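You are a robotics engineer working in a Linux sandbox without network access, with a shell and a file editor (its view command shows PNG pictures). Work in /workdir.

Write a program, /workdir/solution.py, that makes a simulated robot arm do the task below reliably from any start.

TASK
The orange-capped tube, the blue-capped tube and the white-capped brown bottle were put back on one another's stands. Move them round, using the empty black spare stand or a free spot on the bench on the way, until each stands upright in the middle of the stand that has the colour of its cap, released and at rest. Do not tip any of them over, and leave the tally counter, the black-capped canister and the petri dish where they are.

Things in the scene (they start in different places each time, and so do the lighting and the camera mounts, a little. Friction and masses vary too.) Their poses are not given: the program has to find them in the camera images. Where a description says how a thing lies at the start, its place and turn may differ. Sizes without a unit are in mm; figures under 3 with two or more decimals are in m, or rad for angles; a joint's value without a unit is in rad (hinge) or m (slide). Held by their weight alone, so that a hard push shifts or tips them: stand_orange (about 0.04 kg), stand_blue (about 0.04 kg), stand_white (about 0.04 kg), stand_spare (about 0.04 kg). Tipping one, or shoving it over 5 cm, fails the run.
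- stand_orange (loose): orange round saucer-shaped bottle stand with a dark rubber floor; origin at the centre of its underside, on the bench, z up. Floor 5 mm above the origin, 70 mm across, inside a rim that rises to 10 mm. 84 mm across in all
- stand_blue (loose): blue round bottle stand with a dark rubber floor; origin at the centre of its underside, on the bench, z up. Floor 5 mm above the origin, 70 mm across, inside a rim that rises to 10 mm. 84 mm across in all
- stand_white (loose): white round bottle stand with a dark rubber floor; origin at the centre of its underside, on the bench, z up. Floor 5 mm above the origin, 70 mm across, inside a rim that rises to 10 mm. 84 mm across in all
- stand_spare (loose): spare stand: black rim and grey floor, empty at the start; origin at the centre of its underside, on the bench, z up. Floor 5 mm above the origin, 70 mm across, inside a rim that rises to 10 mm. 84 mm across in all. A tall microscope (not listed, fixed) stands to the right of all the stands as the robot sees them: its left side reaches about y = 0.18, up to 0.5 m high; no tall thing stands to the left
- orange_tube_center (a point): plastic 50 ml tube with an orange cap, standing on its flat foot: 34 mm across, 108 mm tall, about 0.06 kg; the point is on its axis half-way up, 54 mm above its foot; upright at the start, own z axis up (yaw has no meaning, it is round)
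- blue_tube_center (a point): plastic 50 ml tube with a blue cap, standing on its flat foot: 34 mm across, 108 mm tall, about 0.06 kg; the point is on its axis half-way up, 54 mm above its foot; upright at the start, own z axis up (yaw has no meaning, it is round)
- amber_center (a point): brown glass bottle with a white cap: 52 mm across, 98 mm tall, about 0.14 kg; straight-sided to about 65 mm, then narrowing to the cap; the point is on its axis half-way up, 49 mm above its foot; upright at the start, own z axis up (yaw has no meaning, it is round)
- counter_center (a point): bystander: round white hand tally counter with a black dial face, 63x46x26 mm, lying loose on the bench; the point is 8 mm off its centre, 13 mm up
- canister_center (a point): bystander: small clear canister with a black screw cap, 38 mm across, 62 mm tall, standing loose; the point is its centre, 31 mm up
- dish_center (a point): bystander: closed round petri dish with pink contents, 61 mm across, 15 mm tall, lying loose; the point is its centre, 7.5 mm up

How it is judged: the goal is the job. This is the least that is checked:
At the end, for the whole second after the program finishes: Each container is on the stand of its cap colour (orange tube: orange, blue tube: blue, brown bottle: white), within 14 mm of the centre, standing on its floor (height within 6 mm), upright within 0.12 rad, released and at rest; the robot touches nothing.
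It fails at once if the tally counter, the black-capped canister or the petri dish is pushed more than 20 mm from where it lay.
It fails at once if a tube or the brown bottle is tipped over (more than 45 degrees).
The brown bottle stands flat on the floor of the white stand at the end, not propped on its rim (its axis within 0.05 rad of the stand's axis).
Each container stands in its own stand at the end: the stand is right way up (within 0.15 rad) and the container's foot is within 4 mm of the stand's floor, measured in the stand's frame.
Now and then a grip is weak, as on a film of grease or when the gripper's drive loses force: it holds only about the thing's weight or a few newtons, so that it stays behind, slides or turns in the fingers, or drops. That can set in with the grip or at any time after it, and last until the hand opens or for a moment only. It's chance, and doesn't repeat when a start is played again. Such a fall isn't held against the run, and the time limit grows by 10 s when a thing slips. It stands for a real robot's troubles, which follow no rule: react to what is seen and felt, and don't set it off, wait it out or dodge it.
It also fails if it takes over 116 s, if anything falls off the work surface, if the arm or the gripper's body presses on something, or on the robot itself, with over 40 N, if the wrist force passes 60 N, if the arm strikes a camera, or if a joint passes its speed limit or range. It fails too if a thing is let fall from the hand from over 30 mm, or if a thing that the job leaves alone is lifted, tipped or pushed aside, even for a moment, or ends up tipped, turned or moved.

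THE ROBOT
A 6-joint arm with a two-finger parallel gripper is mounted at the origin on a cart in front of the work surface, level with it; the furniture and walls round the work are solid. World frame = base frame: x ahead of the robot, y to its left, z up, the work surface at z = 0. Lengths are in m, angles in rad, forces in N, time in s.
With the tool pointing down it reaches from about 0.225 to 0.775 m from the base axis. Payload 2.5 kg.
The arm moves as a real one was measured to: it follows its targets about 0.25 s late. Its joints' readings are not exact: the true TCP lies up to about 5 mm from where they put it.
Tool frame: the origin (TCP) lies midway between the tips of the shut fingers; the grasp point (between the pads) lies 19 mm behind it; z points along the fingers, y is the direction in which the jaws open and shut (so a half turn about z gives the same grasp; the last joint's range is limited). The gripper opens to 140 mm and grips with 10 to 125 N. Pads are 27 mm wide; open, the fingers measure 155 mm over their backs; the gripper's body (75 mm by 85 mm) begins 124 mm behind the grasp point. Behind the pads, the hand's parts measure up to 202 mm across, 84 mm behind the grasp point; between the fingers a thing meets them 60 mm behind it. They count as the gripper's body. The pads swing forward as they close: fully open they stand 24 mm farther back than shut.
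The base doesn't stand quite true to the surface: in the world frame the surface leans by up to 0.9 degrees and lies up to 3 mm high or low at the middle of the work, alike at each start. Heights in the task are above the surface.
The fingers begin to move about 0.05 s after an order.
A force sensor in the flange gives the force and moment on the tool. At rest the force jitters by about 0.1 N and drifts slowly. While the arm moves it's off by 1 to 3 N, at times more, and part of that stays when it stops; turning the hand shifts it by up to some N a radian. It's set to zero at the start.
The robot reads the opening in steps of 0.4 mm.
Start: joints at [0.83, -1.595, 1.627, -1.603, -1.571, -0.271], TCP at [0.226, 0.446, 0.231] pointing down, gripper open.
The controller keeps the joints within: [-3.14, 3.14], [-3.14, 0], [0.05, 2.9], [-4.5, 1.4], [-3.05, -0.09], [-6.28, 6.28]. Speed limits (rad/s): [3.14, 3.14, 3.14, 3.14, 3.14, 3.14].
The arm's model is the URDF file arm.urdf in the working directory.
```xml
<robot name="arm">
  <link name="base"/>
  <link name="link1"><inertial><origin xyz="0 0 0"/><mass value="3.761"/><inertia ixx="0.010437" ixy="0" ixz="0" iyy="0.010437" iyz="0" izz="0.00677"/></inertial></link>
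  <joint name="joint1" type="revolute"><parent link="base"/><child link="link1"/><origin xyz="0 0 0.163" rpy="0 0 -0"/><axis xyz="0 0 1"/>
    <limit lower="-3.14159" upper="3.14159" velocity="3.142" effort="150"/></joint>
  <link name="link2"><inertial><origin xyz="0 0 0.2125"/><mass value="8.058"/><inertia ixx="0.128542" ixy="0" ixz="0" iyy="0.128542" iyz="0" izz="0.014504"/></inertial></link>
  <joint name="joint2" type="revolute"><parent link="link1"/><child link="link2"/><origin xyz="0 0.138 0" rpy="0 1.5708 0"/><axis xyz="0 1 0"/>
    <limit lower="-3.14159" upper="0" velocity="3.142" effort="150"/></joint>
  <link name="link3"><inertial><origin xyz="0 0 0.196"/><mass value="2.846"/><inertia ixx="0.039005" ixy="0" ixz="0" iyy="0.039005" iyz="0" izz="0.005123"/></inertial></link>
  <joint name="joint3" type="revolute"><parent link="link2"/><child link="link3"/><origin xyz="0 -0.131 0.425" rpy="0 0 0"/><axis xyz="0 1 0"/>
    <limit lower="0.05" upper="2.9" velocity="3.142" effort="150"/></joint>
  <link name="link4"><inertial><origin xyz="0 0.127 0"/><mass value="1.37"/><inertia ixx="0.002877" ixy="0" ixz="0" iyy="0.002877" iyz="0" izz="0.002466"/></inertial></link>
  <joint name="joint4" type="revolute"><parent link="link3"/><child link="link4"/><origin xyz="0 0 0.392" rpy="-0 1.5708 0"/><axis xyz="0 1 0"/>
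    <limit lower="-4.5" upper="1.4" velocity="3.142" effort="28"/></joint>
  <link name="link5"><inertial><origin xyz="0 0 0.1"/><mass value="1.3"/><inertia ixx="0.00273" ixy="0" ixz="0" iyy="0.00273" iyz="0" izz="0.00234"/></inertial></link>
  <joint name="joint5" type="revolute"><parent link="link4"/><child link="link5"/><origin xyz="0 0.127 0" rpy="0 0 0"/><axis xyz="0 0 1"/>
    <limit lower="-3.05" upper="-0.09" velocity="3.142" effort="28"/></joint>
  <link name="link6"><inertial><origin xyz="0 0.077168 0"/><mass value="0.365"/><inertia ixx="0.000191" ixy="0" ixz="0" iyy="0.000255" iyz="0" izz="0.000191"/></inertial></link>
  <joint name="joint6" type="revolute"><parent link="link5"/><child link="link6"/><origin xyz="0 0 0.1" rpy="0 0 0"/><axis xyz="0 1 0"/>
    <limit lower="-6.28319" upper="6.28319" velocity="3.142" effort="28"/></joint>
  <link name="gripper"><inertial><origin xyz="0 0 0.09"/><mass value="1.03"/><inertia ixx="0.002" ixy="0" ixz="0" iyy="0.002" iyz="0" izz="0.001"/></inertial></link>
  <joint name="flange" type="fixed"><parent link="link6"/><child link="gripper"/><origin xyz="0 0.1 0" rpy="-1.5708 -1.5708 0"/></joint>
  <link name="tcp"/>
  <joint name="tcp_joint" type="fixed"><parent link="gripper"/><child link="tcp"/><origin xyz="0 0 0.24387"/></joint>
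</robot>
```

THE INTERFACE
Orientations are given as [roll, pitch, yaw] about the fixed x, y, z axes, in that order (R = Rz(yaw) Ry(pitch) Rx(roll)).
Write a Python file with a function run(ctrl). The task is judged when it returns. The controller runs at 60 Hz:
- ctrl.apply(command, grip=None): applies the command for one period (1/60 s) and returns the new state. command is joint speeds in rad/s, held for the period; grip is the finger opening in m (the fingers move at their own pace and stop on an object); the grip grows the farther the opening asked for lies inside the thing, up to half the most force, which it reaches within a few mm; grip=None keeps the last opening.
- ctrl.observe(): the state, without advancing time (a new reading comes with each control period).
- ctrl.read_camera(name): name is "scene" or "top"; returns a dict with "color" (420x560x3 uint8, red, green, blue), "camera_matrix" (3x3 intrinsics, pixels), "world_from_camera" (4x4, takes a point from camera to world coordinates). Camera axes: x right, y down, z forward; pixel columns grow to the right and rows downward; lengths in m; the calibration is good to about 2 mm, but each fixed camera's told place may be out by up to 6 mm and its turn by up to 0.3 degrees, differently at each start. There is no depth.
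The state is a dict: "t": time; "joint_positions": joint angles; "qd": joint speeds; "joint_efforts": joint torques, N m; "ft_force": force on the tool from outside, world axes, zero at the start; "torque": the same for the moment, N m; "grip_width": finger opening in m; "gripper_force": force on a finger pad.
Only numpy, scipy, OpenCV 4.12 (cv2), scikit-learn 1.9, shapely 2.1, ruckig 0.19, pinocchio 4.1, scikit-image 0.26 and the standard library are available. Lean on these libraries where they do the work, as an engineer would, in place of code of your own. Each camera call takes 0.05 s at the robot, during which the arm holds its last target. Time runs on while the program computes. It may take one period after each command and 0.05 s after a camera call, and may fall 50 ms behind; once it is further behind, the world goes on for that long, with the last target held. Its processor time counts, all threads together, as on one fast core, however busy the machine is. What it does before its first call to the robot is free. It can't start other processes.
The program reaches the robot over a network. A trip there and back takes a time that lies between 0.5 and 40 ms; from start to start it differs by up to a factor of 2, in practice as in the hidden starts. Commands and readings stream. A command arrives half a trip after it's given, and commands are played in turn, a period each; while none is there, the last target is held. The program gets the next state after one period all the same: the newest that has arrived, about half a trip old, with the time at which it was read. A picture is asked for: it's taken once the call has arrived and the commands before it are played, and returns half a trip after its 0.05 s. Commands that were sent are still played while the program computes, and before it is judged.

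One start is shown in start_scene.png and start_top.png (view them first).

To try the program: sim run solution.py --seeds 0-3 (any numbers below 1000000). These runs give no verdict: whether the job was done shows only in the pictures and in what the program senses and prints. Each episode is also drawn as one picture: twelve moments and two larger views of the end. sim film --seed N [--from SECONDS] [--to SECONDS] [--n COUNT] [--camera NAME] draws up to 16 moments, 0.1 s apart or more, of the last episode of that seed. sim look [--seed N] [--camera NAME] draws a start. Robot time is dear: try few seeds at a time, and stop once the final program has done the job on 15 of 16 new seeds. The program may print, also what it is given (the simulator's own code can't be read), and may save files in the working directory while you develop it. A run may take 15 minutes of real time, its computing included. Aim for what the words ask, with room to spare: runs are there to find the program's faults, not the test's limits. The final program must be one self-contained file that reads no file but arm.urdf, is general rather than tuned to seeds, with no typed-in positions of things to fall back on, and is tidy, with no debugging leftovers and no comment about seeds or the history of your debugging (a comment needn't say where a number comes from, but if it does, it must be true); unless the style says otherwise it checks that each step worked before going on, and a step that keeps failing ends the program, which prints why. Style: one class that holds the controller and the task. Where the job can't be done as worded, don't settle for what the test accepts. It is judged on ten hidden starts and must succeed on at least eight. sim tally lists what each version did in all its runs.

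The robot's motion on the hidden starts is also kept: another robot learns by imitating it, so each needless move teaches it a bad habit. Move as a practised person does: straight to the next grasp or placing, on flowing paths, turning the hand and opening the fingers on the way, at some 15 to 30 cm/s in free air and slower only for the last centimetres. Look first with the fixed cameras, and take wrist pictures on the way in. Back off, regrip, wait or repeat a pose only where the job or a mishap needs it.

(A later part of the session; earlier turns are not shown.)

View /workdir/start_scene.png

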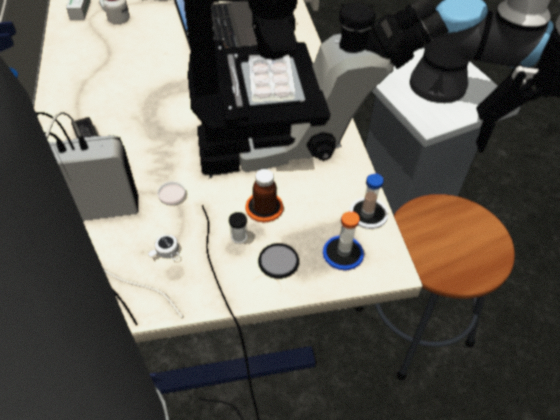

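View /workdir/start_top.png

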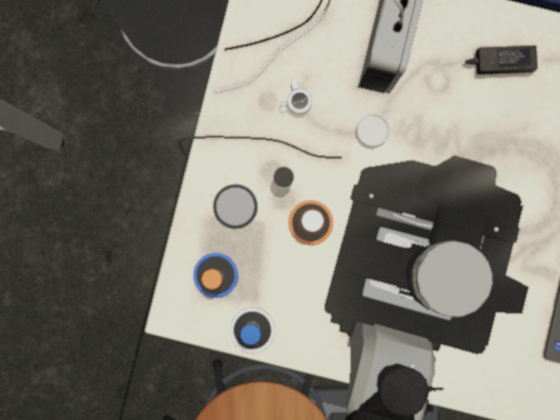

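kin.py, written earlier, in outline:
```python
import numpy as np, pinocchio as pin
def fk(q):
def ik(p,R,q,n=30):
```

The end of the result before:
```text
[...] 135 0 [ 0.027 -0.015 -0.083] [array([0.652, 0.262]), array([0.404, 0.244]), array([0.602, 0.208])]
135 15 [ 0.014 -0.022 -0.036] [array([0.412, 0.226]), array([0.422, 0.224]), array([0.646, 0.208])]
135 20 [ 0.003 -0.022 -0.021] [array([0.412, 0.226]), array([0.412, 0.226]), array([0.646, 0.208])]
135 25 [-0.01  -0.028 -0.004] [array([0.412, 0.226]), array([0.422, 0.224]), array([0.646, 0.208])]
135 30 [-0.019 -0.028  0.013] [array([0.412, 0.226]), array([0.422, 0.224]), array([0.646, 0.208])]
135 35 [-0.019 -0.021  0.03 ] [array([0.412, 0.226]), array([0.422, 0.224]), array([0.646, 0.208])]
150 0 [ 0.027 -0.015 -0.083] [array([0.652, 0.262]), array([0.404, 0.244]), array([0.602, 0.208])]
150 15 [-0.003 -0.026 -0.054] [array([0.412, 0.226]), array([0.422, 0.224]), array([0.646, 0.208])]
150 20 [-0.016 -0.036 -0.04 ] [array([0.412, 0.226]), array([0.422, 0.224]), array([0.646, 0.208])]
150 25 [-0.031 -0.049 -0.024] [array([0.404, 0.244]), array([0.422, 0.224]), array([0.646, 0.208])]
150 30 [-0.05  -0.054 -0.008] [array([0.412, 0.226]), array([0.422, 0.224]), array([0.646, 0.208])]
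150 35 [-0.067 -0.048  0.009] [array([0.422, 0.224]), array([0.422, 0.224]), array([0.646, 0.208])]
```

```bash
cd /workdir; (sed '/^if __name__/,$d' vis.py; sed '/^if __name__/,$d' kin.py | sed 's/\bM\b/MM/g') > ex.py; cat >> ex.py <<'E'
import pickle
def run(ctrl):
    st=ctrl.observe();log=[];pics=[]
    qt=st['joint_positions'].copy();qt0=qt.copy()
    def step(q,g=None):
        nonlocal qt,st
        st=ctrl.apply((q-qt)*60,g);qt=q.copy();log.append((qt,g,st))
    def pic(n):
        pics.append((n,st,ctrl.read_camera('top'),ctrl.read_camera('scene')))
    def wait(T,g=None):
        for _ in range(int(T*60)):step(qt,g)
    def move(p,R,T,g=None):
        p0,R0=fk(qt);w=pin.log3(R@R0.T);n=int(T*60)
        for i in range(1,n+1):
            s=i/n;s=s**3*(10-15*s+6*s*s);step(ik(p0+s*(p-p0),pin.exp3(w*s)@R0,qt),g)
    pic('start');v=View(pics[0][2])
    stands=[fit(v,c,.036,.004)[0] for c,_ in circles(v,.0365,.007,4)]
    col=[np.median(v.sample(v.project(c+U*.039)),0) for c in stands];fl=[np.median(v.sample(v.project(c+U*.03))) for c in stands]
    blue=stands[np.argmax([c[2]-c[0] for c in col])];orange=stands[np.argmin([c[2]-c[0] for c in col])];spare=stands[np.argmax(fl)]
    caps=[fit(v,c,.018)[0] for c,_ in circles(v,.018,.11,5)]
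    cap=min(caps,key=lambda c:np.linalg.norm(c-blue));bot=min(caps,key=lambda c:np.linalg.norm(c-orange))
    R=hand(np.radians(105),np.radians(30));P=lambda c,z:np.r_[c[:2],z]
    print(cap,blue,spare)
    move(P(cap,.075)-.1*R[:,2],R,1.6,.075);wait(.6);pic('hover')
    move(P(cap,.075),R,1.);wait(.6);pic('at')
    wait(1.,.02);pic('closed');print(st)
    move(P(cap,.21),R,1.);wait(.5);pic('lifted')
    move(P(spare,.21),R,1.);wait(.5);pic('over')
    move(P(spare,.085),R,1.);wait(.5);pic('low');f0=st['ft_force'][2]
    p=P(spare,.085)
    while st['ft_force'][2]-f0<3 and p[2]>.06:
        p[2]-=.015/60;step(ik(p,R,qt))
    print(p,fk(st['joint_positions'])[0]);wait(.6);print(st);pic('down')
    wait(.6,.075);move(p-.12*R[:,2],R,.8);move(P(bot,.055)-.13*R[:,2],R,1.,.09);wait(.5);pic('hover2')
    move(P(bot,.055),R,1.);wait(.5);pic('at2');wait(1,.04);print(st);pic('closed2');wait(.6,.09);move(P(bot,.055)-.13*R[:,2],R,1.);wait(.5);pic('end')
    pickle.dump((log,pics),open('/workdir/ex.pkl','wb'))
E
sim run ex.py --seeds 3 --film
```

```text
seed 3: ran (20.9 s)
  peaks (forces smoothed over 0.04 s; joint_speed as a share of its limit): {'wrist_N': 46.77, 'joint_speed': 0.24}
  printed:
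    [0.45236063 0.39994379 0.11      ] [0.4543071  0.40160608 0.007     ] [0.39015263 0.29142459 0.007     ]
    {'t': 5.1083, 'joint_positions': array([ 0.740808, -1.032048,  1.413   , -1.6917  , -2.030568, -1.03062 ]), 'qd': array([-7.95462118e-05, -5.09170833e-04, -8.45889912e-04, -1.49724553e-04,
           -1.34386855e-03, -6.10555054e-04]), 'joint_efforts': array([-1.05605705e-02, -4.52933009e+01, -2.15894178e+01, -2.03950241e+00,
           -8.69412784e-01, -7.39839532e-03]), 'ft_force': array([-2.21131094, -0.08534458, -1.36055709]), 'torque': array([0.98862258, 0.27361087, 0.01918502]), 'gripper_force': 60.773670958415096, 'grip_width': 0.031816}
    [0.39015263 0.29142459 0.07025   ] [0.39014031 0.29141824 0.07383468]
    {'t': 11.5917, 'joint_positions': array([ 0.67278 , -1.298424,  1.8222  , -1.871904, -2.050164, -1.10544 ]), 'qd': array([ 0.00019173, -0.00048144,  0.00071976, -0.0013315 ,  0.00018143,
           -0.00082689]), 'joint_efforts': array([ -3.45932131, -12.37916615,  -8.69201979,  -4.02596362,
             2.81243145,   0.29607568]), 'ft_force': array([-13.012185  ,   0.12909111,  43.26637924]), 'torque': array([-6.16117665,  2.34425924, -1.87851807]), 'gripper_force': 61.22886310864487, 'grip_width': 0.031816}
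    {'t': 17.3, 'joint_positions': array([ 0.513   , -1.184544,  1.737096, -1.98204 , -2.076876, -1.282812]), 'qd': array([-0.00014086, -0.00042055, -0.00034369, -0.00056375,  0.00053295,
           -0.0015634 ]), 'joint_efforts': array([-7.60640243e-01, -3.42391065e+01, -1.80229500e+01, -2.05033277e+00,
           -3.67600113e-01, -3.08868189e-02]), 'ft_force': array([-2.63800194,  0.84102495,  4.23542116]), 'torque': array([ 0.28781736,  0.23917756, -0.10648958]), 'gripper_force': 62.367530825162135, 'grip_width': 0.049276}
seed 3 drawn, picture: /workdir/pics/film_27_3.png
1 run
```

View /workdir/pics/film_27_3.png

```bash
cd /workdir; cat > an.py <<'E'
import pickle,numpy as np,cv2,vis
from kin import *
log,pics=pickle.load(open('ex.pkl','rb'))
rows=[]
for cam in (2,3):
  ims=[]
  for p in pics[1:]:
    v=vis.View(p[cam]);g,_=fk(p[1]['joint_positions']);uv=v.project(g);u,w=np.round(uv).astype(int)
    im=cv2.getRectSubPix(p[cam]['color'],(100,100),(float(u),float(w-5)));im=cv2.resize(((im/255)**.7*255).astype(np.uint8),None,fx=4,fy=4,interpolation=cv2.INTER_CUBIC)
    cv2.circle(im,(200,220),3,(255,0,0),-1);cv2.putText(im,p[0],(5,20),0,.7,(255,255,0),2);ims.append(im)
  ims.append(0*im)
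  cv2.imwrite(f'pics/z{cam}.png',np.vstack([np.hstack(ims[i:i+4]) for i in (0,4,8)])[...,::-1])
try:
  import matplotlib;print('mpl')
except Exception as e:print(e)
np.set_printoptions(precision=4,suppress=True,linewidth=200)
for q,g,s in log[::6]:
    print('%.2f'%s['t'],fk(q)[0],fk(s['joint_positions'])[0],s['ft_force'].round(2),s['torque'].round(2),g,'%.4f %.1f'%(s['grip_width'],s['gripper_force']))
E
python an.py
```

View /workdir/pics/z2.png

View /workdir/pics/z3.png

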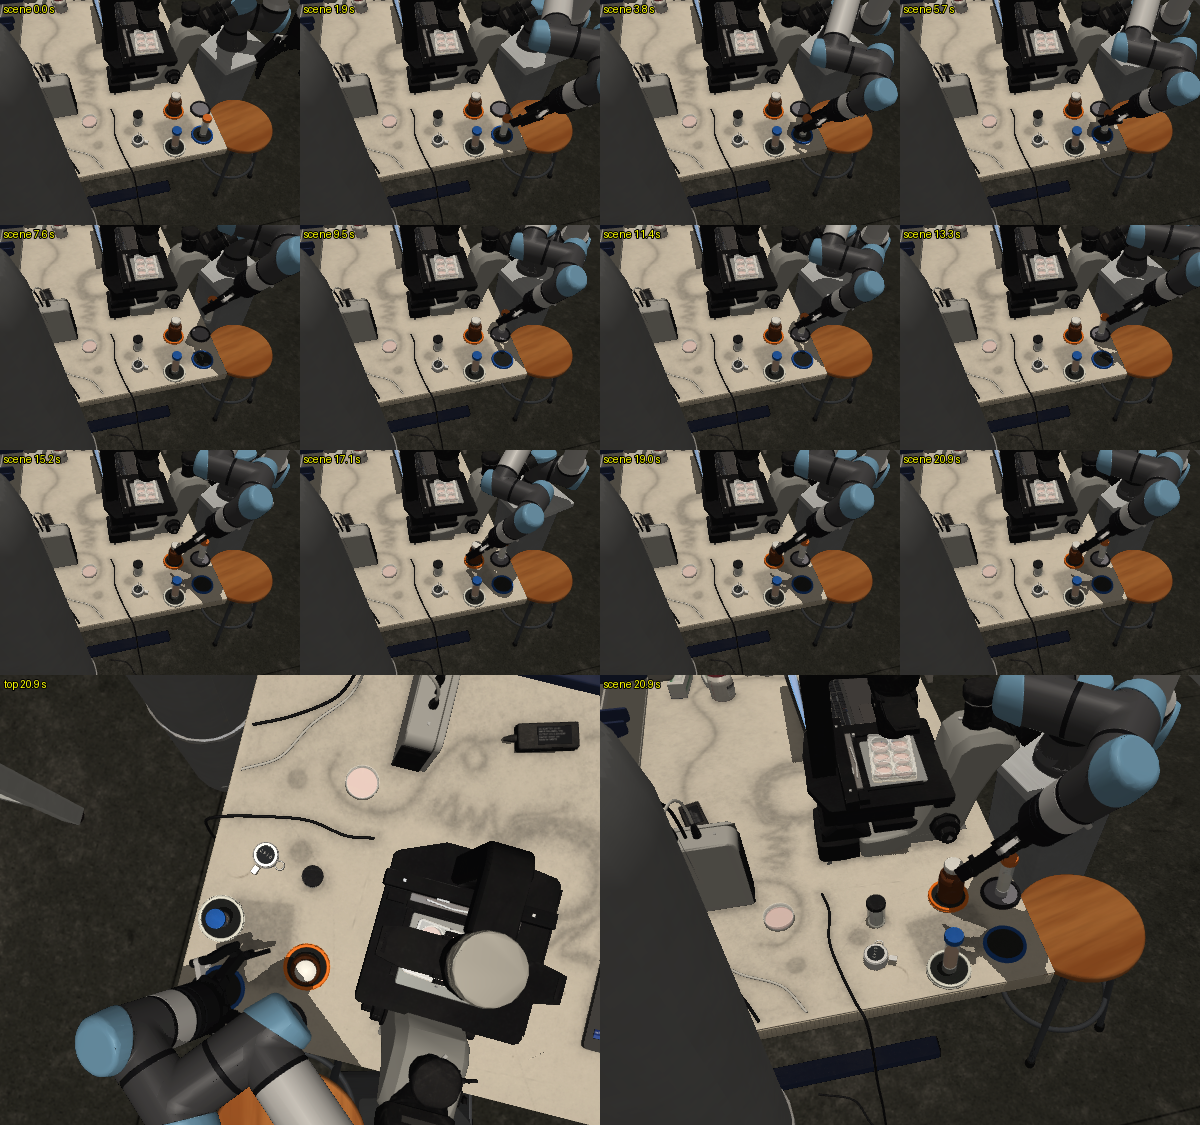

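```text
No module named 'matplotlib'
0.12 [0.2263 0.4458 0.2502] [0.2263 0.4458 0.2502] [-0.41 -0.01 -0.07] [-0.01  0.01 -0.01] 0.075 0.1401 0.0
0.22 [0.2271 0.4459 0.2499] [0.2264 0.4458 0.2502] [ 0.17  0.26 -0.25] [-0.    0.   -0.01] 0.075 0.1261 0.0
0.32 [0.2306 0.4459 0.2484] [0.2266 0.4458 0.2501] [-0.5   0.35 -0.34] [ 0.    0.02 -0.  ] 0.075 0.1009 0.0
0.42 [0.2383 0.446  0.2452] [0.2278 0.4458 0.2496] [-0.79  0.38 -0.7 ] [-0.01  0.05  0.  ] 0.075 0.0768 0.0
0.52 [0.2508 0.4461 0.24  ] [0.2314 0.4459 0.2482] [-1.5  -1.7  -0.37] [-0.01  0.08  0.01] 0.075 0.0749 0.0
0.62 [0.2678 0.4463 0.2329] [0.2384 0.446  0.2454] [-1.42 -0.91  0.6 ] [ 0.    0.09 -0.01] 0.075 0.0749 0.0
0.72 [0.2887 0.4465 0.2243] [0.2494 0.4462 0.241 ] [-1.32  0.4  -0.89] [ 0.07  0.08 -0.  ] 0.075 0.0749 0.0
0.82 [0.3122 0.4468 0.2145] [0.2645 0.4464 0.2349] [-0.54  0.73 -1.44] [ 0.14  0.08 -0.02] 0.075 0.0749 0.0
0.92 [0.337  0.4471 0.2042] [0.2834 0.4467 0.2272] [-1.23  1.37 -1.31] [ 0.23  0.06 -0.01] 0.075 0.0749 0.0
1.02 [0.3616 0.4474 0.194 ] [0.305  0.447  0.2184] [-0.91  1.22 -1.11] [0.34 0.04 0.01] 0.075 0.0749 0.0
1.12 [0.3844 0.4476 0.1845] [0.3283 0.4472 0.2087] [ 1.08  0.72 -2.5 ] [0.49 0.04 0.01] 0.075 0.0749 0.0
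1.22 [0.4041 0.4478 0.1763] [0.3517 0.4474 0.1989] [-1.37 -0.19 -1.77] [0.59 0.05 0.01] 0.075 0.0749 0.0
1.32 [0.4196 0.448  0.1698] [0.374  0.4476 0.1895] [-1.13  0.26 -0.71] [0.72 0.09 0.01] 0.075 0.0749 0.0
1.42 [0.4305 0.4481 0.1653] [0.3937 0.4478 0.181 ] [ 0.    0.34 -1.36] [0.79 0.11 0.04] 0.075 0.0749 0.0
1.52 [0.4367 0.4482 0.1627] [0.41   0.4479 0.174 ] [-1.64 -0.82 -2.52] [0.85 0.13 0.04] 0.075 0.0749 0.0
1.62 [0.4391 0.4482 0.1617] [0.4222 0.448  0.1687] [-1.43  0.23 -0.97] [0.91 0.19 0.03] 0.075 0.0749 0.0
1.72 [0.4394 0.4482 0.1616] [0.4304 0.4481 0.1652] [-0.59 -0.2  -0.46] [0.94 0.2  0.04] None 0.0749 0.0
1.82 [0.4394 0.4482 0.1616] [0.435  0.4482 0.1633] [-0.99 -0.46 -1.95] [0.93 0.24 0.01] None 0.0749 0.0
1.92 [0.4394 0.4482 0.1616] [0.4374 0.4482 0.1623] [-1.28 -0.33 -2.04] [0.93 0.25 0.02] None 0.0749 0.0
2.02 [0.4394 0.4482 0.1616] [0.4385 0.4482 0.1619] [-0.96 -0.01 -1.55] [0.92 0.26 0.  ] None 0.0749 0.0
2.12 [0.4394 0.4482 0.1616] [0.439  0.4482 0.1618] [-1.5  -0.61 -1.9 ] [0.91 0.26 0.01] None 0.0749 0.0
2.22 [0.4394 0.4482 0.1616] [0.4392 0.4482 0.1617] [-1.59 -0.4  -1.97] [0.92 0.27 0.  ] None 0.0749 0.0
2.42 [0.4394 0.4482 0.1616] [0.4394 0.4482 0.1616] [-1.54 -0.71 -1.89] [0.92 0.28 0.01] None 0.0749 0.0
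2.52 [0.4396 0.4476 0.1605] [0.4394 0.4482 0.1616] [-1.68 -0.54 -1.96] [ 0.92  0.29 -0.01] None 0.0749 0.0
2.62 [0.4403 0.4448 0.1554] [0.4395 0.4481 0.1613] [-1.67  0.08 -1.77] [ 0.92  0.28 -0.  ] None 0.0749 0.0
2.72 [0.4418 0.4393 0.1455] [0.4398 0.4471 0.1595] [-1.6   0.45 -1.58] [ 0.93  0.27 -0.  ] None 0.0749 0.0
2.82 [0.4439 0.4315 0.1316] [0.4406 0.4445 0.1548] [-1.18  0.07 -0.58] [0.92 0.26 0.02] None 0.0749 0.0
2.92 [0.4463 0.4226 0.1156] [0.442  0.4399 0.1463] [-1.73  0.79 -1.86] [ 0.93  0.28 -0.  ] None 0.0749 0.0
3.02 [0.4486 0.4139 0.1   ] [0.4439 0.4334 0.1344] [-1.36 -0.38 -1.64] [ 0.94  0.26 -0.  ] None 0.0749 0.0
3.12 [0.4505 0.4068 0.0873] [0.4461 0.4258 0.1205] [-2.18  0.46 -1.3 ] [0.93 0.27 0.01] None 0.0749 0.0
3.22 [0.4518 0.4022 0.079 ] [0.4481 0.418  0.1065] [-1.22 -1.59 -0.93] [0.93 0.27 0.01] None 0.0749 0.0
3.32 [0.4523 0.4002 0.0754] [0.4498 0.4111 0.0943] [-0.7  -1.11 -1.34] [0.92 0.28 0.01] None 0.0749 0.0
3.42 [0.4524 0.3999 0.075 ] [0.451  0.406  0.0854] [-1.58 -0.1  -1.62] [0.93 0.28 0.  ] None 0.0749 0.0
3.52 [0.4524 0.3999 0.075 ] [0.4517 0.4029 0.0801] [-1.2  -0.06 -1.49] [ 0.93  0.27 -0.  ] None 0.0749 0.0
3.62 [0.4524 0.3999 0.075 ] [0.4521 0.4013 0.0774] [-1.35  0.26 -2.04] [0.93 0.28 0.02] None 0.0749 0.0
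3.72 [0.4524 0.3999 0.075 ] [0.4522 0.4006 0.0761] [-1.91 -0.07 -1.51] [0.93 0.3  0.02] None 0.0749 0.0
3.82 [0.4524 0.3999 0.075 ] [0.4523 0.4002 0.0755] [-1.24  0.25 -1.15] [ 0.94  0.27 -0.  ] None 0.0749 0.0
3.92 [0.4524 0.3999 0.075 ] [0.4523 0.4001 0.0752] [-1.68  0.51 -1.54] [ 0.93  0.28 -0.01] None 0.0749 0.0
4.12 [0.4524 0.3999 0.075 ] [0.4524 0.4    0.075 ] [-1.93  0.45 -1.21] [0.95 0.26 0.01] 0.02 0.0749 0.0
4.22 [0.4524 0.3999 0.075 ] [0.4524 0.4    0.075 ] [-1.63  0.78 -1.46] [0.94 0.28 0.  ] 0.02 0.0609 0.0
4.33 [0.4524 0.3999 0.075 ] [0.4524 0.3999 0.075 ] [ 1.3  -0.27  0.14] [ 0.67 -0.46  0.34] 0.02 0.0361 0.6
4.42 [0.4524 0.3999 0.075 ] [0.4524 0.3999 0.075 ] [-1.95  0.37 -1.48] [0.99 0.27 0.02] 0.02 0.0318 60.8
4.53 [0.4524 0.3999 0.075 ] [0.4524 0.3999 0.075 ] [-1.86 -0.11 -1.06] [0.98 0.28 0.03] 0.02 0.0318 60.8
4.62 [0.4524 0.3999 0.075 ] [0.4524 0.3999 0.075 ] [-2.    0.32 -1.5 ] [1.   0.27 0.01] 0.02 0.0318 60.8
4.72 [0.4524 0.3999 0.075 ] [0.4524 0.3999 0.075 ] [-1.83  0.35 -1.89] [0.98 0.25 0.01] 0.02 0.0318 60.8
4.83 [0.4524 0.3999 0.075 ] [0.4524 0.3999 0.075 ] [-1.98  0.26 -1.32] [0.98 0.28 0.03] 0.02 0.0318 60.8
4.92 [0.4524 0.3999 0.075 ] [0.4524 0.3999 0.075 ] [-1.82  0.57 -1.73] [0.99 0.25 0.03] 0.02 0.0318 60.8
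5.03 [0.4524 0.3999 0.075 ] [0.4524 0.3999 0.075 ] [-1.91  0.25 -1.63] [0.98 0.28 0.02] 0.02 0.0318 60.8
5.22 [0.4524 0.3999 0.075 ] [0.4524 0.3999 0.075 ] [-2.09  0.38 -1.52] [1.   0.26 0.02] None 0.0318 60.8
5.33 [0.4524 0.3999 0.0768] [0.4524 0.3999 0.075 ] [-1.65  0.32 -1.71] [1.01 0.26 0.03] None 0.0318 60.8
5.42 [0.4524 0.3999 0.0847] [0.4523 0.3999 0.0754] [-2.04  0.41 -2.27] [1.06 0.31 0.  ] None 0.0318 60.8
5.53 [0.4524 0.3999 0.1001] [0.4522 0.3999 0.0782] [-0.88  0.16 -3.47] [1.09 0.31 0.  ] None 0.0318 60.8
5.62 [0.4524 0.3999 0.1218] [0.4522 0.3999 0.0855] [-0.85 -0.22 -3.34] [1.1  0.32 0.01] None 0.0318 60.8
5.72 [0.4524 0.3999 0.1467] [0.4524 0.4    0.0987] [-1.56 -0.39 -1.41] [1.09 0.3  0.01] None 0.0318 60.8
5.83 [0.4524 0.3999 0.171 ] [0.4526 0.4002 0.1171] [-0.55  0.16 -3.55] [1.07 0.3  0.01] None 0.0318 60.8
5.92 [0.4524 0.3999 0.1909] [0.4529 0.4005 0.1386] [-2.8   1.49 -2.76] [1.03 0.3  0.  ] None 0.0318 60.8
6.03 [0.4524 0.3999 0.2038] [0.4531 0.4006 0.1605] [-2.22 -0.03 -2.62] [1.01 0.3  0.01] None 0.0318 60.8
6.12 [0.4524 0.3999 0.2093] [0.4531 0.4006 0.1795] [-1.23 -1.08 -2.28] [0.97 0.29 0.  ] None 0.0318 60.8
6.22 [0.4524 0.3999 0.21  ] [0.4529 0.4005 0.1935] [-2.4  -0.13 -2.  ] [0.97 0.29 0.01] None 0.0318 60.8
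6.33 [0.4524 0.3999 0.21  ] [0.4527 0.4003 0.2019] [-1.57  0.33 -1.93] [ 0.99  0.31 -0.  ] None 0.0318 60.8
6.42 [0.4524 0.3999 0.21  ] [0.4525 0.4001 0.2062] [-1.1  -0.21 -2.25] [1.01 0.29 0.01] None 0.0318 60.8
6.53 [0.4524 0.3999 0.21  ] [0.4524 0.4    0.2082] [-1.73  0.26 -2.14] [ 1.04  0.3  -0.01] None 0.0318 60.8
6.62 [0.4524 0.3999 0.21  ] [0.4524 0.4    0.2092] [-1.3   0.75 -1.98] [ 1.05  0.29 -0.  ] None 0.0318 60.8
6.83 [0.4524 0.3999 0.21  ] [0.4524 0.4    0.2098] [-1.49  0.36 -2.17] [1.03 0.3  0.01] None 0.0318 60.8
6.92 [0.4515 0.3985 0.21  ] [0.4523 0.3999 0.2099] [-1.3   0.45 -2.  ] [1.04 0.31 0.01] None 0.0318 60.8
7.03 [0.4479 0.3922 0.21  ] [0.4521 0.3995 0.2099] [-1.43  0.27 -2.24] [1.07 0.28 0.02] None 0.0318 60.8
7.12 [0.4408 0.3798 0.21  ] [0.4508 0.3972 0.2098] [-0.52  0.52 -3.21] [1.1  0.25 0.04] None 0.0318 60.8
7.22 [0.4308 0.3623 0.21  ] [0.4475 0.3912 0.2099] [ 0.53  1.39 -2.64] [1.13 0.23 0.05] None 0.0318 60.8
7.33 [0.4193 0.3423 0.21  ] [0.4415 0.3807 0.21  ] [-0.76  0.07 -2.02] [1.13 0.26 0.05] None 0.0318 60.8
7.42 [0.4081 0.3228 0.21  ] [0.4332 0.3659 0.2104] [-0.81  1.48 -2.69] [1.08 0.28 0.04] None 0.0318 60.8
7.53 [0.399  0.3068 0.21  ] [0.4235 0.3486 0.2107] [ 0.35  0.06 -2.79] [1.04 0.29 0.02] None 0.0318 60.8
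7.62 [0.393  0.2964 0.21  ] [0.4135 0.3311 0.2108] [-0.65  0.43 -2.7 ] [ 0.99  0.31 -0.01] None 0.0318 60.8
7.72 [0.3905 0.292  0.21  ] [0.4047 0.3159 0.2108] [-1.58 -1.67 -2.13] [ 0.95  0.32 -0.03] None 0.0318 60.8
7.83 [0.3902 0.2914 0.21  ] [0.3981 0.3047 0.2106] [-1.77 -1.36 -1.77] [ 0.94  0.34 -0.04] None 0.0318 60.8
7.92 [0.3902 0.2914 0.21  ] [0.3941 0.298  0.2104] [-1.69 -0.63 -1.56] [ 0.98  0.33 -0.03] None 0.0318 60.8
8.03 [0.3902 0.2914 0.21  ] [0.392  0.2945 0.2102] [-1.53  0.21 -1.15] [ 1.01  0.31 -0.01] None 0.0318 60.8
8.12 [0.3902 0.2914 0.21  ] [0.391  0.2929 0.2101] [-1.16 -0.46 -1.98] [1.04 0.31 0.  ] None 0.0318 60.8
8.22 [0.3902 0.2914 0.21  ] [0.3905 0.2921 0.21  ] [-1.36 -0.07 -2.68] [ 1.03  0.3  -0.01] None 0.0318 60.8
8.43 [0.3902 0.2914 0.21  ] [0.3902 0.2915 0.21  ] [-0.87 -0.34 -2.19] [1.03 0.28 0.01] None 0.0318 60.8
8.53 [0.3902 0.2914 0.2083] [0.3902 0.2915 0.2099] [-0.93 -0.1  -2.53] [1.03 0.3  0.01] None 0.0318 60.8
8.62 [0.3902 0.2914 0.2011] [0.3902 0.2915 0.2095] [-0.99  0.31 -2.25] [1.01 0.3  0.  ] None 0.0318 60.8
8.72 [0.3902 0.2914 0.1868] [0.3902 0.2915 0.2069] [-0.81  0.39 -1.8 ] [1.   0.28 0.01] None 0.0318 60.8
8.82 [0.3902 0.2914 0.1667] [0.3903 0.2916 0.2   ] [-2.12  0.25 -1.65] [0.98 0.28 0.  ] None 0.0318 60.8
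8.93 [0.3902 0.2914 0.1436] [0.3905 0.2917 0.1878] [-0.54 -0.74 -1.4 ] [0.98 0.29 0.  ] None 0.0318 60.8
9.03 [0.3902 0.2914 0.1211] [0.3907 0.2919 0.1707] [ 0.02  0.56 -1.72] [ 1.    0.29 -0.01] None 0.0318 60.8
9.12 [0.3902 0.2914 0.1027] [0.3908 0.292  0.1506] [-0.6  -0.89 -2.08] [1.02 0.3  0.01] None 0.0318 60.8
9.22 [0.3902 0.2914 0.0907] [0.3908 0.292  0.1304] [-1.11  0.48 -2.5 ] [1.07 0.31 0.  ] None 0.0318 60.8
9.32 [0.3902 0.2914 0.0856] [0.3907 0.2918 0.1128] [-2.19 -1.2  -2.65] [1.1  0.32 0.01] None 0.0318 60.8
9.43 [0.3902 0.2914 0.085 ] [0.3904 0.2917 0.1   ] [-2.09 -0.05 -2.1 ] [1.09 0.32 0.  ] None 0.0318 60.8
9.53 [0.3902 0.2914 0.085 ] [0.3902 0.2915 0.0923] [-1.24 -0.44 -1.79] [ 1.09  0.31 -0.  ] None 0.0318 60.8
9.62 [0.3902 0.2914 0.085 ] [0.3902 0.2915 0.0884] [-1.14  0.2  -2.  ] [1.07 0.3  0.  ] None 0.0318 60.8
9.72 [0.3902 0.2914 0.085 ] [0.3901 0.2914 0.0865] [-1.19 -0.13 -1.79] [1.04 0.31 0.02] None 0.0318 60.8
9.82 [0.3902 0.2914 0.085 ] [0.3901 0.2914 0.0856] [-1.19 -0.   -2.03] [1.03 0.28 0.01] None 0.0318 60.8
10.03 [0.3902 0.2914 0.0848] [0.3901 0.2914 0.0851] [-1.18 -0.09 -1.68] [1.03 0.31 0.01] None 0.0318 60.8
10.12 [0.3902 0.2914 0.0833] [0.3901 0.2914 0.085 ] [-1.07  0.21 -1.6 ] [ 1.03  0.3  -0.  ] None 0.0318 60.8
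10.22 [0.3902 0.2914 0.0818] [0.3901 0.2914 0.0844] [-0.88  0.01 -1.37] [1.03 0.29 0.02] None 0.0318 60.8
10.32 [0.3902 0.2914 0.0803] [0.3901 0.2914 0.0834] [-1.84 -0.19 -2.07] [ 1.04  0.29 -0.  ] None 0.0318 60.8
10.43 [0.3902 0.2914 0.0788] [0.3901 0.2914 0.0821] [-2.06 -0.33 -2.31] [1.03 0.32 0.01] None 0.0318 60.8
10.53 [0.3902 0.2914 0.0773] [0.3901 0.2914 0.0807] [-1.9   0.31 -1.99] [1.03 0.3  0.01] None 0.0318 60.8
10.62 [0.3902 0.2914 0.0758] [0.3901 0.2914 0.0793] [-1.41 -0.02 -2.79] [ 1.03  0.29 -0.01] None 0.0318 60.8
10.72 [0.3902 0.2914 0.0743] [0.3901 0.2914 0.0778] [-0.73 -0.11 -2.92] [ 1.04  0.3  -0.  ] None 0.0318 60.8
10.82 [0.3902 0.2914 0.0728] [0.3901 0.2914 0.0763] [-1.66  0.15 -1.71] [1.03 0.3  0.01] None 0.0318 60.8
10.93 [0.3902 0.2914 0.0713] [0.3901 0.2914 0.0748] [-1.64  0.22 -1.51] [1.04 0.3  0.02] None 0.0318 60.8
11.03 [0.3902 0.2914 0.0703] [0.3904 0.2914 0.0737] [-4.18  0.64 12.81] [-1.13  0.81 -0.48] None 0.0318 61.0
11.12 [0.3902 0.2914 0.0703] [0.3907 0.2914 0.0734] [-9.32  0.84 30.13] [-3.98  1.92 -1.36] None 0.0318 61.0
11.22 [0.3902 0.2914 0.0703] [0.3909 0.2914 0.0733] [-12.72   0.35  39.59] [-5.53  2.53 -1.83] None 0.0318 61.2
11.32 [0.3902 0.2914 0.0703] [0.3911 0.2915 0.0731] [-11.05   0.27  38.64] [-5.37  1.95 -1.59] None 0.0318 61.0
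11.43 [0.3902 0.2914 0.0703] [0.3912 0.2915 0.0731] [-12.5    0.29  41.98] [-5.93  2.22 -1.8 ] None 0.0318 61.2
11.53 [0.3902 0.2914 0.0703] [0.3912 0.2915 0.0731] [-12.55   0.21  42.89] [-6.1   2.33 -1.85] None 0.0318 61.2
11.73 [0.3902 0.2914 0.0703] [0.3913 0.2915 0.0731] [-12.91   0.31  43.66] [-6.2   2.34 -1.91] 0.075 0.0318 61.2
11.83 [0.3902 0.2914 0.0703] [0.3903 0.2916 0.0709] [-1.61 -0.36 -2.29] [ 0.94  0.3  -0.01] 0.075 0.0501 0.0
11.93 [0.3902 0.2914 0.0703] [0.3902 0.2914 0.0703] [-0.64  0.06 -1.81] [ 0.93  0.27 -0.01] 0.075 0.0737 0.0
12.03 [0.3902 0.2914 0.0703] [0.3902 0.2914 0.0703] [-1.09  0.01 -1.73] [0.93 0.26 0.  ] 0.075 0.0749 0.0
12.13 [0.3902 0.2914 0.0703] [0.3902 0.2914 0.0703] [-1.08  0.19 -1.67] [0.92 0.27 0.  ] 0.075 0.0749 0.0
12.23 [0.3902 0.2914 0.0703] [0.3901 0.2914 0.0702] [-1.34 -0.25 -1.37] [ 0.92  0.27 -0.  ] 0.075 0.0749 0.0
12.33 [0.3901 0.2915 0.0703] [0.3902 0.2914 0.0702] [-0.97  0.14 -1.8 ] [0.93 0.28 0.01] None 0.0749 0.0
12.43 [0.3896 0.2935 0.0739] [0.3901 0.2914 0.0703] [-1.07  0.21 -2.02] [0.93 0.26 0.01] None 0.0749 0.0
12.53 [0.3878 0.3002 0.0861] [0.3899 0.292  0.0713] [-1.39  0.05 -2.09] [ 0.94  0.29 -0.  ] None 0.0749 0.0
12.63 [0.3848 0.3115 0.1063] [0.3892 0.2946 0.0759] [-0.68 -0.85 -2.76] [0.92 0.28 0.01] None 0.0749 0.0
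12.73 [0.3812 0.3249 0.1303] [0.3878 0.3006 0.0864] [-0.67  0.01 -2.92] [0.92 0.27 0.01] None 0.0749 0.0
12.83 [0.3779 0.3372 0.1524] [0.3858 0.3101 0.1028] [-1.61 -1.3  -2.59] [0.92 0.28 0.  ] None 0.0749 0.0
12.93 [0.3756 0.3456 0.1675] [0.3833 0.3214 0.1225] [-0.04  1.61 -2.21] [0.93 0.26 0.  ] None 0.0749 0.0
13.03 [0.3747 0.3491 0.1736] [0.3806 0.3322 0.1416] [-0.72  0.22 -0.69] [0.93 0.27 0.01] None 0.0749 0.0
13.13 [0.3747 0.3494 0.1742] [0.3782 0.3403 0.1565] [-1.39  0.06 -0.17] [0.91 0.27 0.01] 0.09 0.0749 0.0
13.23 [0.3766 0.3487 0.174 ] [0.3765 0.345  0.1654] [-1.94 -0.67 -1.28] [0.9  0.27 0.  ] 0.09 0.0896 0.0
13.33 [0.3834 0.3463 0.1736] [0.3761 0.3472 0.17  ] [-2.31  0.22 -1.36] [ 0.94  0.32 -0.02] 0.09 0.0900 0.0
13.43 [0.3959 0.3419 0.1728] [0.3783 0.3474 0.1721] [-1.28 -0.12 -1.56] [ 0.95  0.33 -0.04] 0.09 0.0900 0.0
13.53 [0.4128 0.3359 0.1717] [0.3843 0.3458 0.1727] [-2.67  0.17 -2.78] [ 0.95  0.35 -0.03] 0.09 0.0900 0.0
13.63 [0.4316 0.3292 0.1705] [0.3948 0.3424 0.1725] [-1.94  0.29 -1.61] [ 0.95  0.33 -0.02] 0.09 0.0900 0.0
13.73 [0.4495 0.3229 0.1693] [0.4091 0.3376 0.1718] [-2.44 -1.   -1.71] [ 0.94  0.33 -0.  ] 0.09 0.0900 0.0
13.83 [0.4636 0.3179 0.1684] [0.4254 0.332  0.1708] [-0.41 -0.22 -1.26] [0.92 0.26 0.01] 0.09 0.0900 0.0
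13.93 [0.4724 0.3148 0.1678] [0.4416 0.3263 0.1698] [-1.96  0.29 -1.36] [0.92 0.25 0.03] 0.09 0.0900 0.0
14.03 [0.4757 0.3136 0.1676] [0.4552 0.3213 0.1689] [-2.62  0.73 -1.21] [0.9  0.2  0.03] 0.09 0.0900 0.0
14.13 [0.476  0.3135 0.1676] [0.4649 0.3177 0.1683] [-2.15  0.39 -1.61] [0.92 0.19 0.04] None 0.0900 0.0
14.23 [0.476  0.3135 0.1676] [0.4706 0.3155 0.1679] [-0.9  -0.29 -2.06] [0.91 0.23 0.04] None 0.0900 0.0
14.33 [0.476  0.3135 0.1676] [0.4734 0.3144 0.1677] [-1.31  0.38 -1.35] [0.93 0.24 0.01] None 0.0900 0.0
14.43 [0.476  0.3135 0.1676] [0.4748 0.3139 0.1676] [-0.76  0.04 -1.47] [0.92 0.27 0.02] None 0.0900 0.0
14.53 [0.476  0.3135 0.1676] [0.4755 0.3137 0.1676] [-1.86  0.12 -1.75] [0.93 0.27 0.01] None 0.0900 0.0
14.73 [0.476  0.3135 0.1675] [0.4759 0.3135 0.1676] [-2.18  0.41 -1.62] [ 0.92  0.3  -0.  ] None 0.0900 0.0
14.83 [0.4763 0.3123 0.1654] [0.4759 0.3135 0.1676] [-2.69  0.17 -1.77] [0.91 0.28 0.02] None 0.0900 0.0
14.93 [0.4774 0.3081 0.1578] [0.4761 0.3132 0.167 ] [-2.35  0.21 -1.22] [ 0.93  0.29 -0.  ] None 0.0900 0.0
15.03 [0.4795 0.3003 0.144 ] [0.4766 0.3116 0.1641] [-2.26 -0.19 -1.71] [0.9  0.28 0.01] None 0.0900 0.0
15.13 [0.4823 0.2899 0.1252] [0.4778 0.3078 0.1572] [-1.53  1.25  0.03] [0.91 0.27 0.01] None 0.0900 0.0
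15.23 [0.4854 0.2782 0.1043] [0.4798 0.3014 0.1453] [-2.95 -0.4  -0.79] [0.91 0.27 0.01] None 0.0900 0.0
15.33 [0.4884 0.2672 0.0845] [0.4824 0.2926 0.1293] [-1.16  0.47 -1.8 ] [0.92 0.26 0.01] None 0.0900 0.0
15.43 [0.4907 0.2584 0.0687] [0.4853 0.2826 0.1109] [-1.24 -0.07 -1.21] [0.91 0.26 0.01] None 0.0900 0.0
15.53 [0.4922 0.253  0.059 ] [0.488  0.2725 0.0929] [-0.45 -1.22 -1.49] [0.91 0.26 0.  ] None 0.0900 0.0
15.63 [0.4928 0.2509 0.0553] [0.49   0.2639 0.0777] [ 0.43 -0.17 -0.93] [0.92 0.26 0.01] None 0.0900 0.0
15.73 [0.4928 0.2507 0.055 ] [0.4913 0.2577 0.0669] [ 0.02 -0.87 -1.83] [ 0.92  0.25 -0.  ] None 0.0900 0.0
15.83 [0.4928 0.2507 0.055 ] [0.4921 0.2541 0.0608] [-1.11 -0.6  -1.94] [0.91 0.27 0.  ] None 0.0900 0.0
15.93 [0.4928 0.2507 0.055 ] [0.4925 0.2523 0.0577] [-1.38 -0.33 -0.66] [0.93 0.26 0.02] None 0.0900 0.0
16.03 [0.4928 0.2507 0.055 ] [0.4926 0.2514 0.0562] [-1.7  -0.35 -1.7 ] [0.93 0.27 0.  ] None 0.0900 0.0
16.13 [0.4928 0.2507 0.055 ] [0.4927 0.251  0.0555] [-1.19 -0.36 -1.49] [ 0.91  0.27 -0.  ] None 0.0900 0.0
16.33 [0.4928 0.2507 0.055 ] [0.4928 0.2508 0.0551] [-1.33 -0.2  -1.07] [0.92 0.29 0.01] 0.04 0.0900 0.0
16.43 [0.4928 0.2507 0.055 ] [0.4928 0.2508 0.0551] [-1.87  0.03 -1.  ] [0.93 0.27 0.  ] 0.04 0.0718 0.0
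16.53 [0.4928 0.2507 0.055 ] [0.4931 0.2507 0.0554] [-2.04  0.01  3.87] [ 0.46  0.14 -0.01] 0.04 0.0493 61.9
16.63 [0.4928 0.2507 0.055 ] [0.4931 0.2508 0.0555] [-2.55  0.8   3.97] [ 0.3   0.23 -0.1 ] 0.04 0.0493 62.4
16.73 [0.4928 0.2507 0.055 ] [0.4931 0.2508 0.0555] [-2.72  0.81  3.51] [ 0.3   0.22 -0.1 ] 0.04 0.0493 62.4
16.83 [0.4928 0.2507 0.055 ] [0.4931 0.2508 0.0555] [-2.68  0.85  4.02] [ 0.27  0.23 -0.1 ] 0.04 0.0493 62.4
16.93 [0.4928 0.2507 0.055 ] [0.4931 0.2508 0.0555] [-2.44  0.94  3.99] [ 0.29  0.24 -0.11] 0.04 0.0493 62.4
17.03 [0.4928 0.2507 0.055 ] [0.4931 0.2508 0.0555] [-2.55  1.07  4.  ] [ 0.29  0.25 -0.1 ] 0.04 0.0493 62.4
17.13 [0.4928 0.2507 0.055 ] [0.4931 0.2508 0.0555] [-3.    0.91  3.79] [ 0.28  0.24 -0.11] 0.04 0.0493 62.4
17.23 [0.4928 0.2507 0.055 ] [0.4931 0.2508 0.0555] [-2.25  0.68  4.2 ] [ 0.29  0.23 -0.11] 0.04 0.0493 62.4
17.43 [0.4928 0.2507 0.055 ] [0.4931 0.2508 0.0555] [-2.67  0.75  4.17] [ 0.29  0.22 -0.11] 0.09 0.0493 62.4
17.53 [0.4928 0.2507 0.055 ] [0.4928 0.2507 0.0551] [-1.61 -0.15 -2.03] [ 0.92  0.29 -0.01] 0.09 0.0675 0.0
17.63 [0.4928 0.2507 0.055 ] [0.4928 0.2507 0.055 ] [-1.07 -0.26 -1.85] [0.93 0.26 0.01] 0.09 0.0892 0.0
17.73 [0.4928 0.2507 0.055 ] [0.4928 0.2507 0.055 ] [-1.55  0.2  -2.14] [0.92 0.27 0.01] 0.09 0.0900 0.0
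17.83 [0.4928 0.2507 0.055 ] [0.4928 0.2507 0.055 ] [-1.53 -0.03 -1.74] [0.92 0.27 0.01] 0.09 0.0900 0.0
17.93 [0.4928 0.2507 0.055 ] [0.4928 0.2507 0.055 ] [-1.19 -0.   -2.07] [0.92 0.27 0.  ] 0.09 0.0900 0.0
18.03 [0.4928 0.2508 0.055 ] [0.4928 0.2507 0.055 ] [-1.36  0.08 -1.7 ] [0.93 0.29 0.01] None 0.0900 0.0
18.13 [0.4925 0.2519 0.0572] [0.4928 0.2507 0.055 ] [-1.21 -0.23 -1.99] [ 0.93  0.26 -0.  ] None 0.0900 0.0
18.23 [0.4913 0.2562 0.0648] [0.4926 0.251  0.0556] [-0.85 -0.39 -1.94] [0.91 0.25 0.02] None 0.0900 0.0
18.33 [0.4893 0.2639 0.0786] [0.4922 0.2526 0.0584] [-0.64  0.4  -1.52] [0.92 0.26 0.  ] None 0.0900 0.0
18.43 [0.4865 0.2744 0.0974] [0.4912 0.2565 0.0653] [-1.31 -0.47 -1.78] [ 0.91  0.27 -0.01] None 0.0900 0.0
18.53 [0.4833 0.286  0.1183] [0.4897 0.2632 0.077 ] [ 0.1   0.01 -2.21] [0.91 0.26 0.  ] None 0.0900 0.0
18.63 [0.4804 0.2971 0.1381] [0.4876 0.2722 0.0928] [-1.15 -0.45 -1.78] [0.93 0.27 0.01] None 0.0900 0.0
18.73 [0.478  0.3059 0.1539] [0.4852 0.2826 0.111 ] [-0.34  0.23 -2.63] [0.91 0.25 0.  ] None 0.0900 0.0
18.83 [0.4766 0.3113 0.1636] [0.4827 0.2927 0.129 ] [-0.92 -0.75 -0.84] [ 0.93  0.28 -0.  ] None 0.0900 0.0
18.93 [0.476  0.3133 0.1673] [0.4804 0.3011 0.1443] [-1.16 -0.19 -0.71] [0.92 0.26 0.01] None 0.0900 0.0
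19.03 [0.476  0.3135 0.1676] [0.4785 0.3071 0.1552] [-1.31  0.08 -0.28] [0.91 0.27 0.01] None 0.0900 0.0
19.13 [0.476  0.3135 0.1676] [0.4773 0.3104 0.1616] [-1.39  0.48 -1.75] [0.93 0.28 0.  ] None 0.0900 0.0
19.23 [0.476  0.3135 0.1676] [0.4766 0.3121 0.1648] [-1.88 -0.52 -1.53] [0.92 0.26 0.  ] None 0.0900 0.0
19.33 [0.476  0.3135 0.1676] [0.4763 0.3129 0.1663] [-1.42 -0.41 -1.19] [0.92 0.29 0.02] None 0.0900 0.0
19.43 [0.476  0.3135 0.1676] [0.4761 0.3132 0.167 ] [-1.32 -0.63 -1.07] [0.91 0.27 0.  ] None 0.0900 0.0
```

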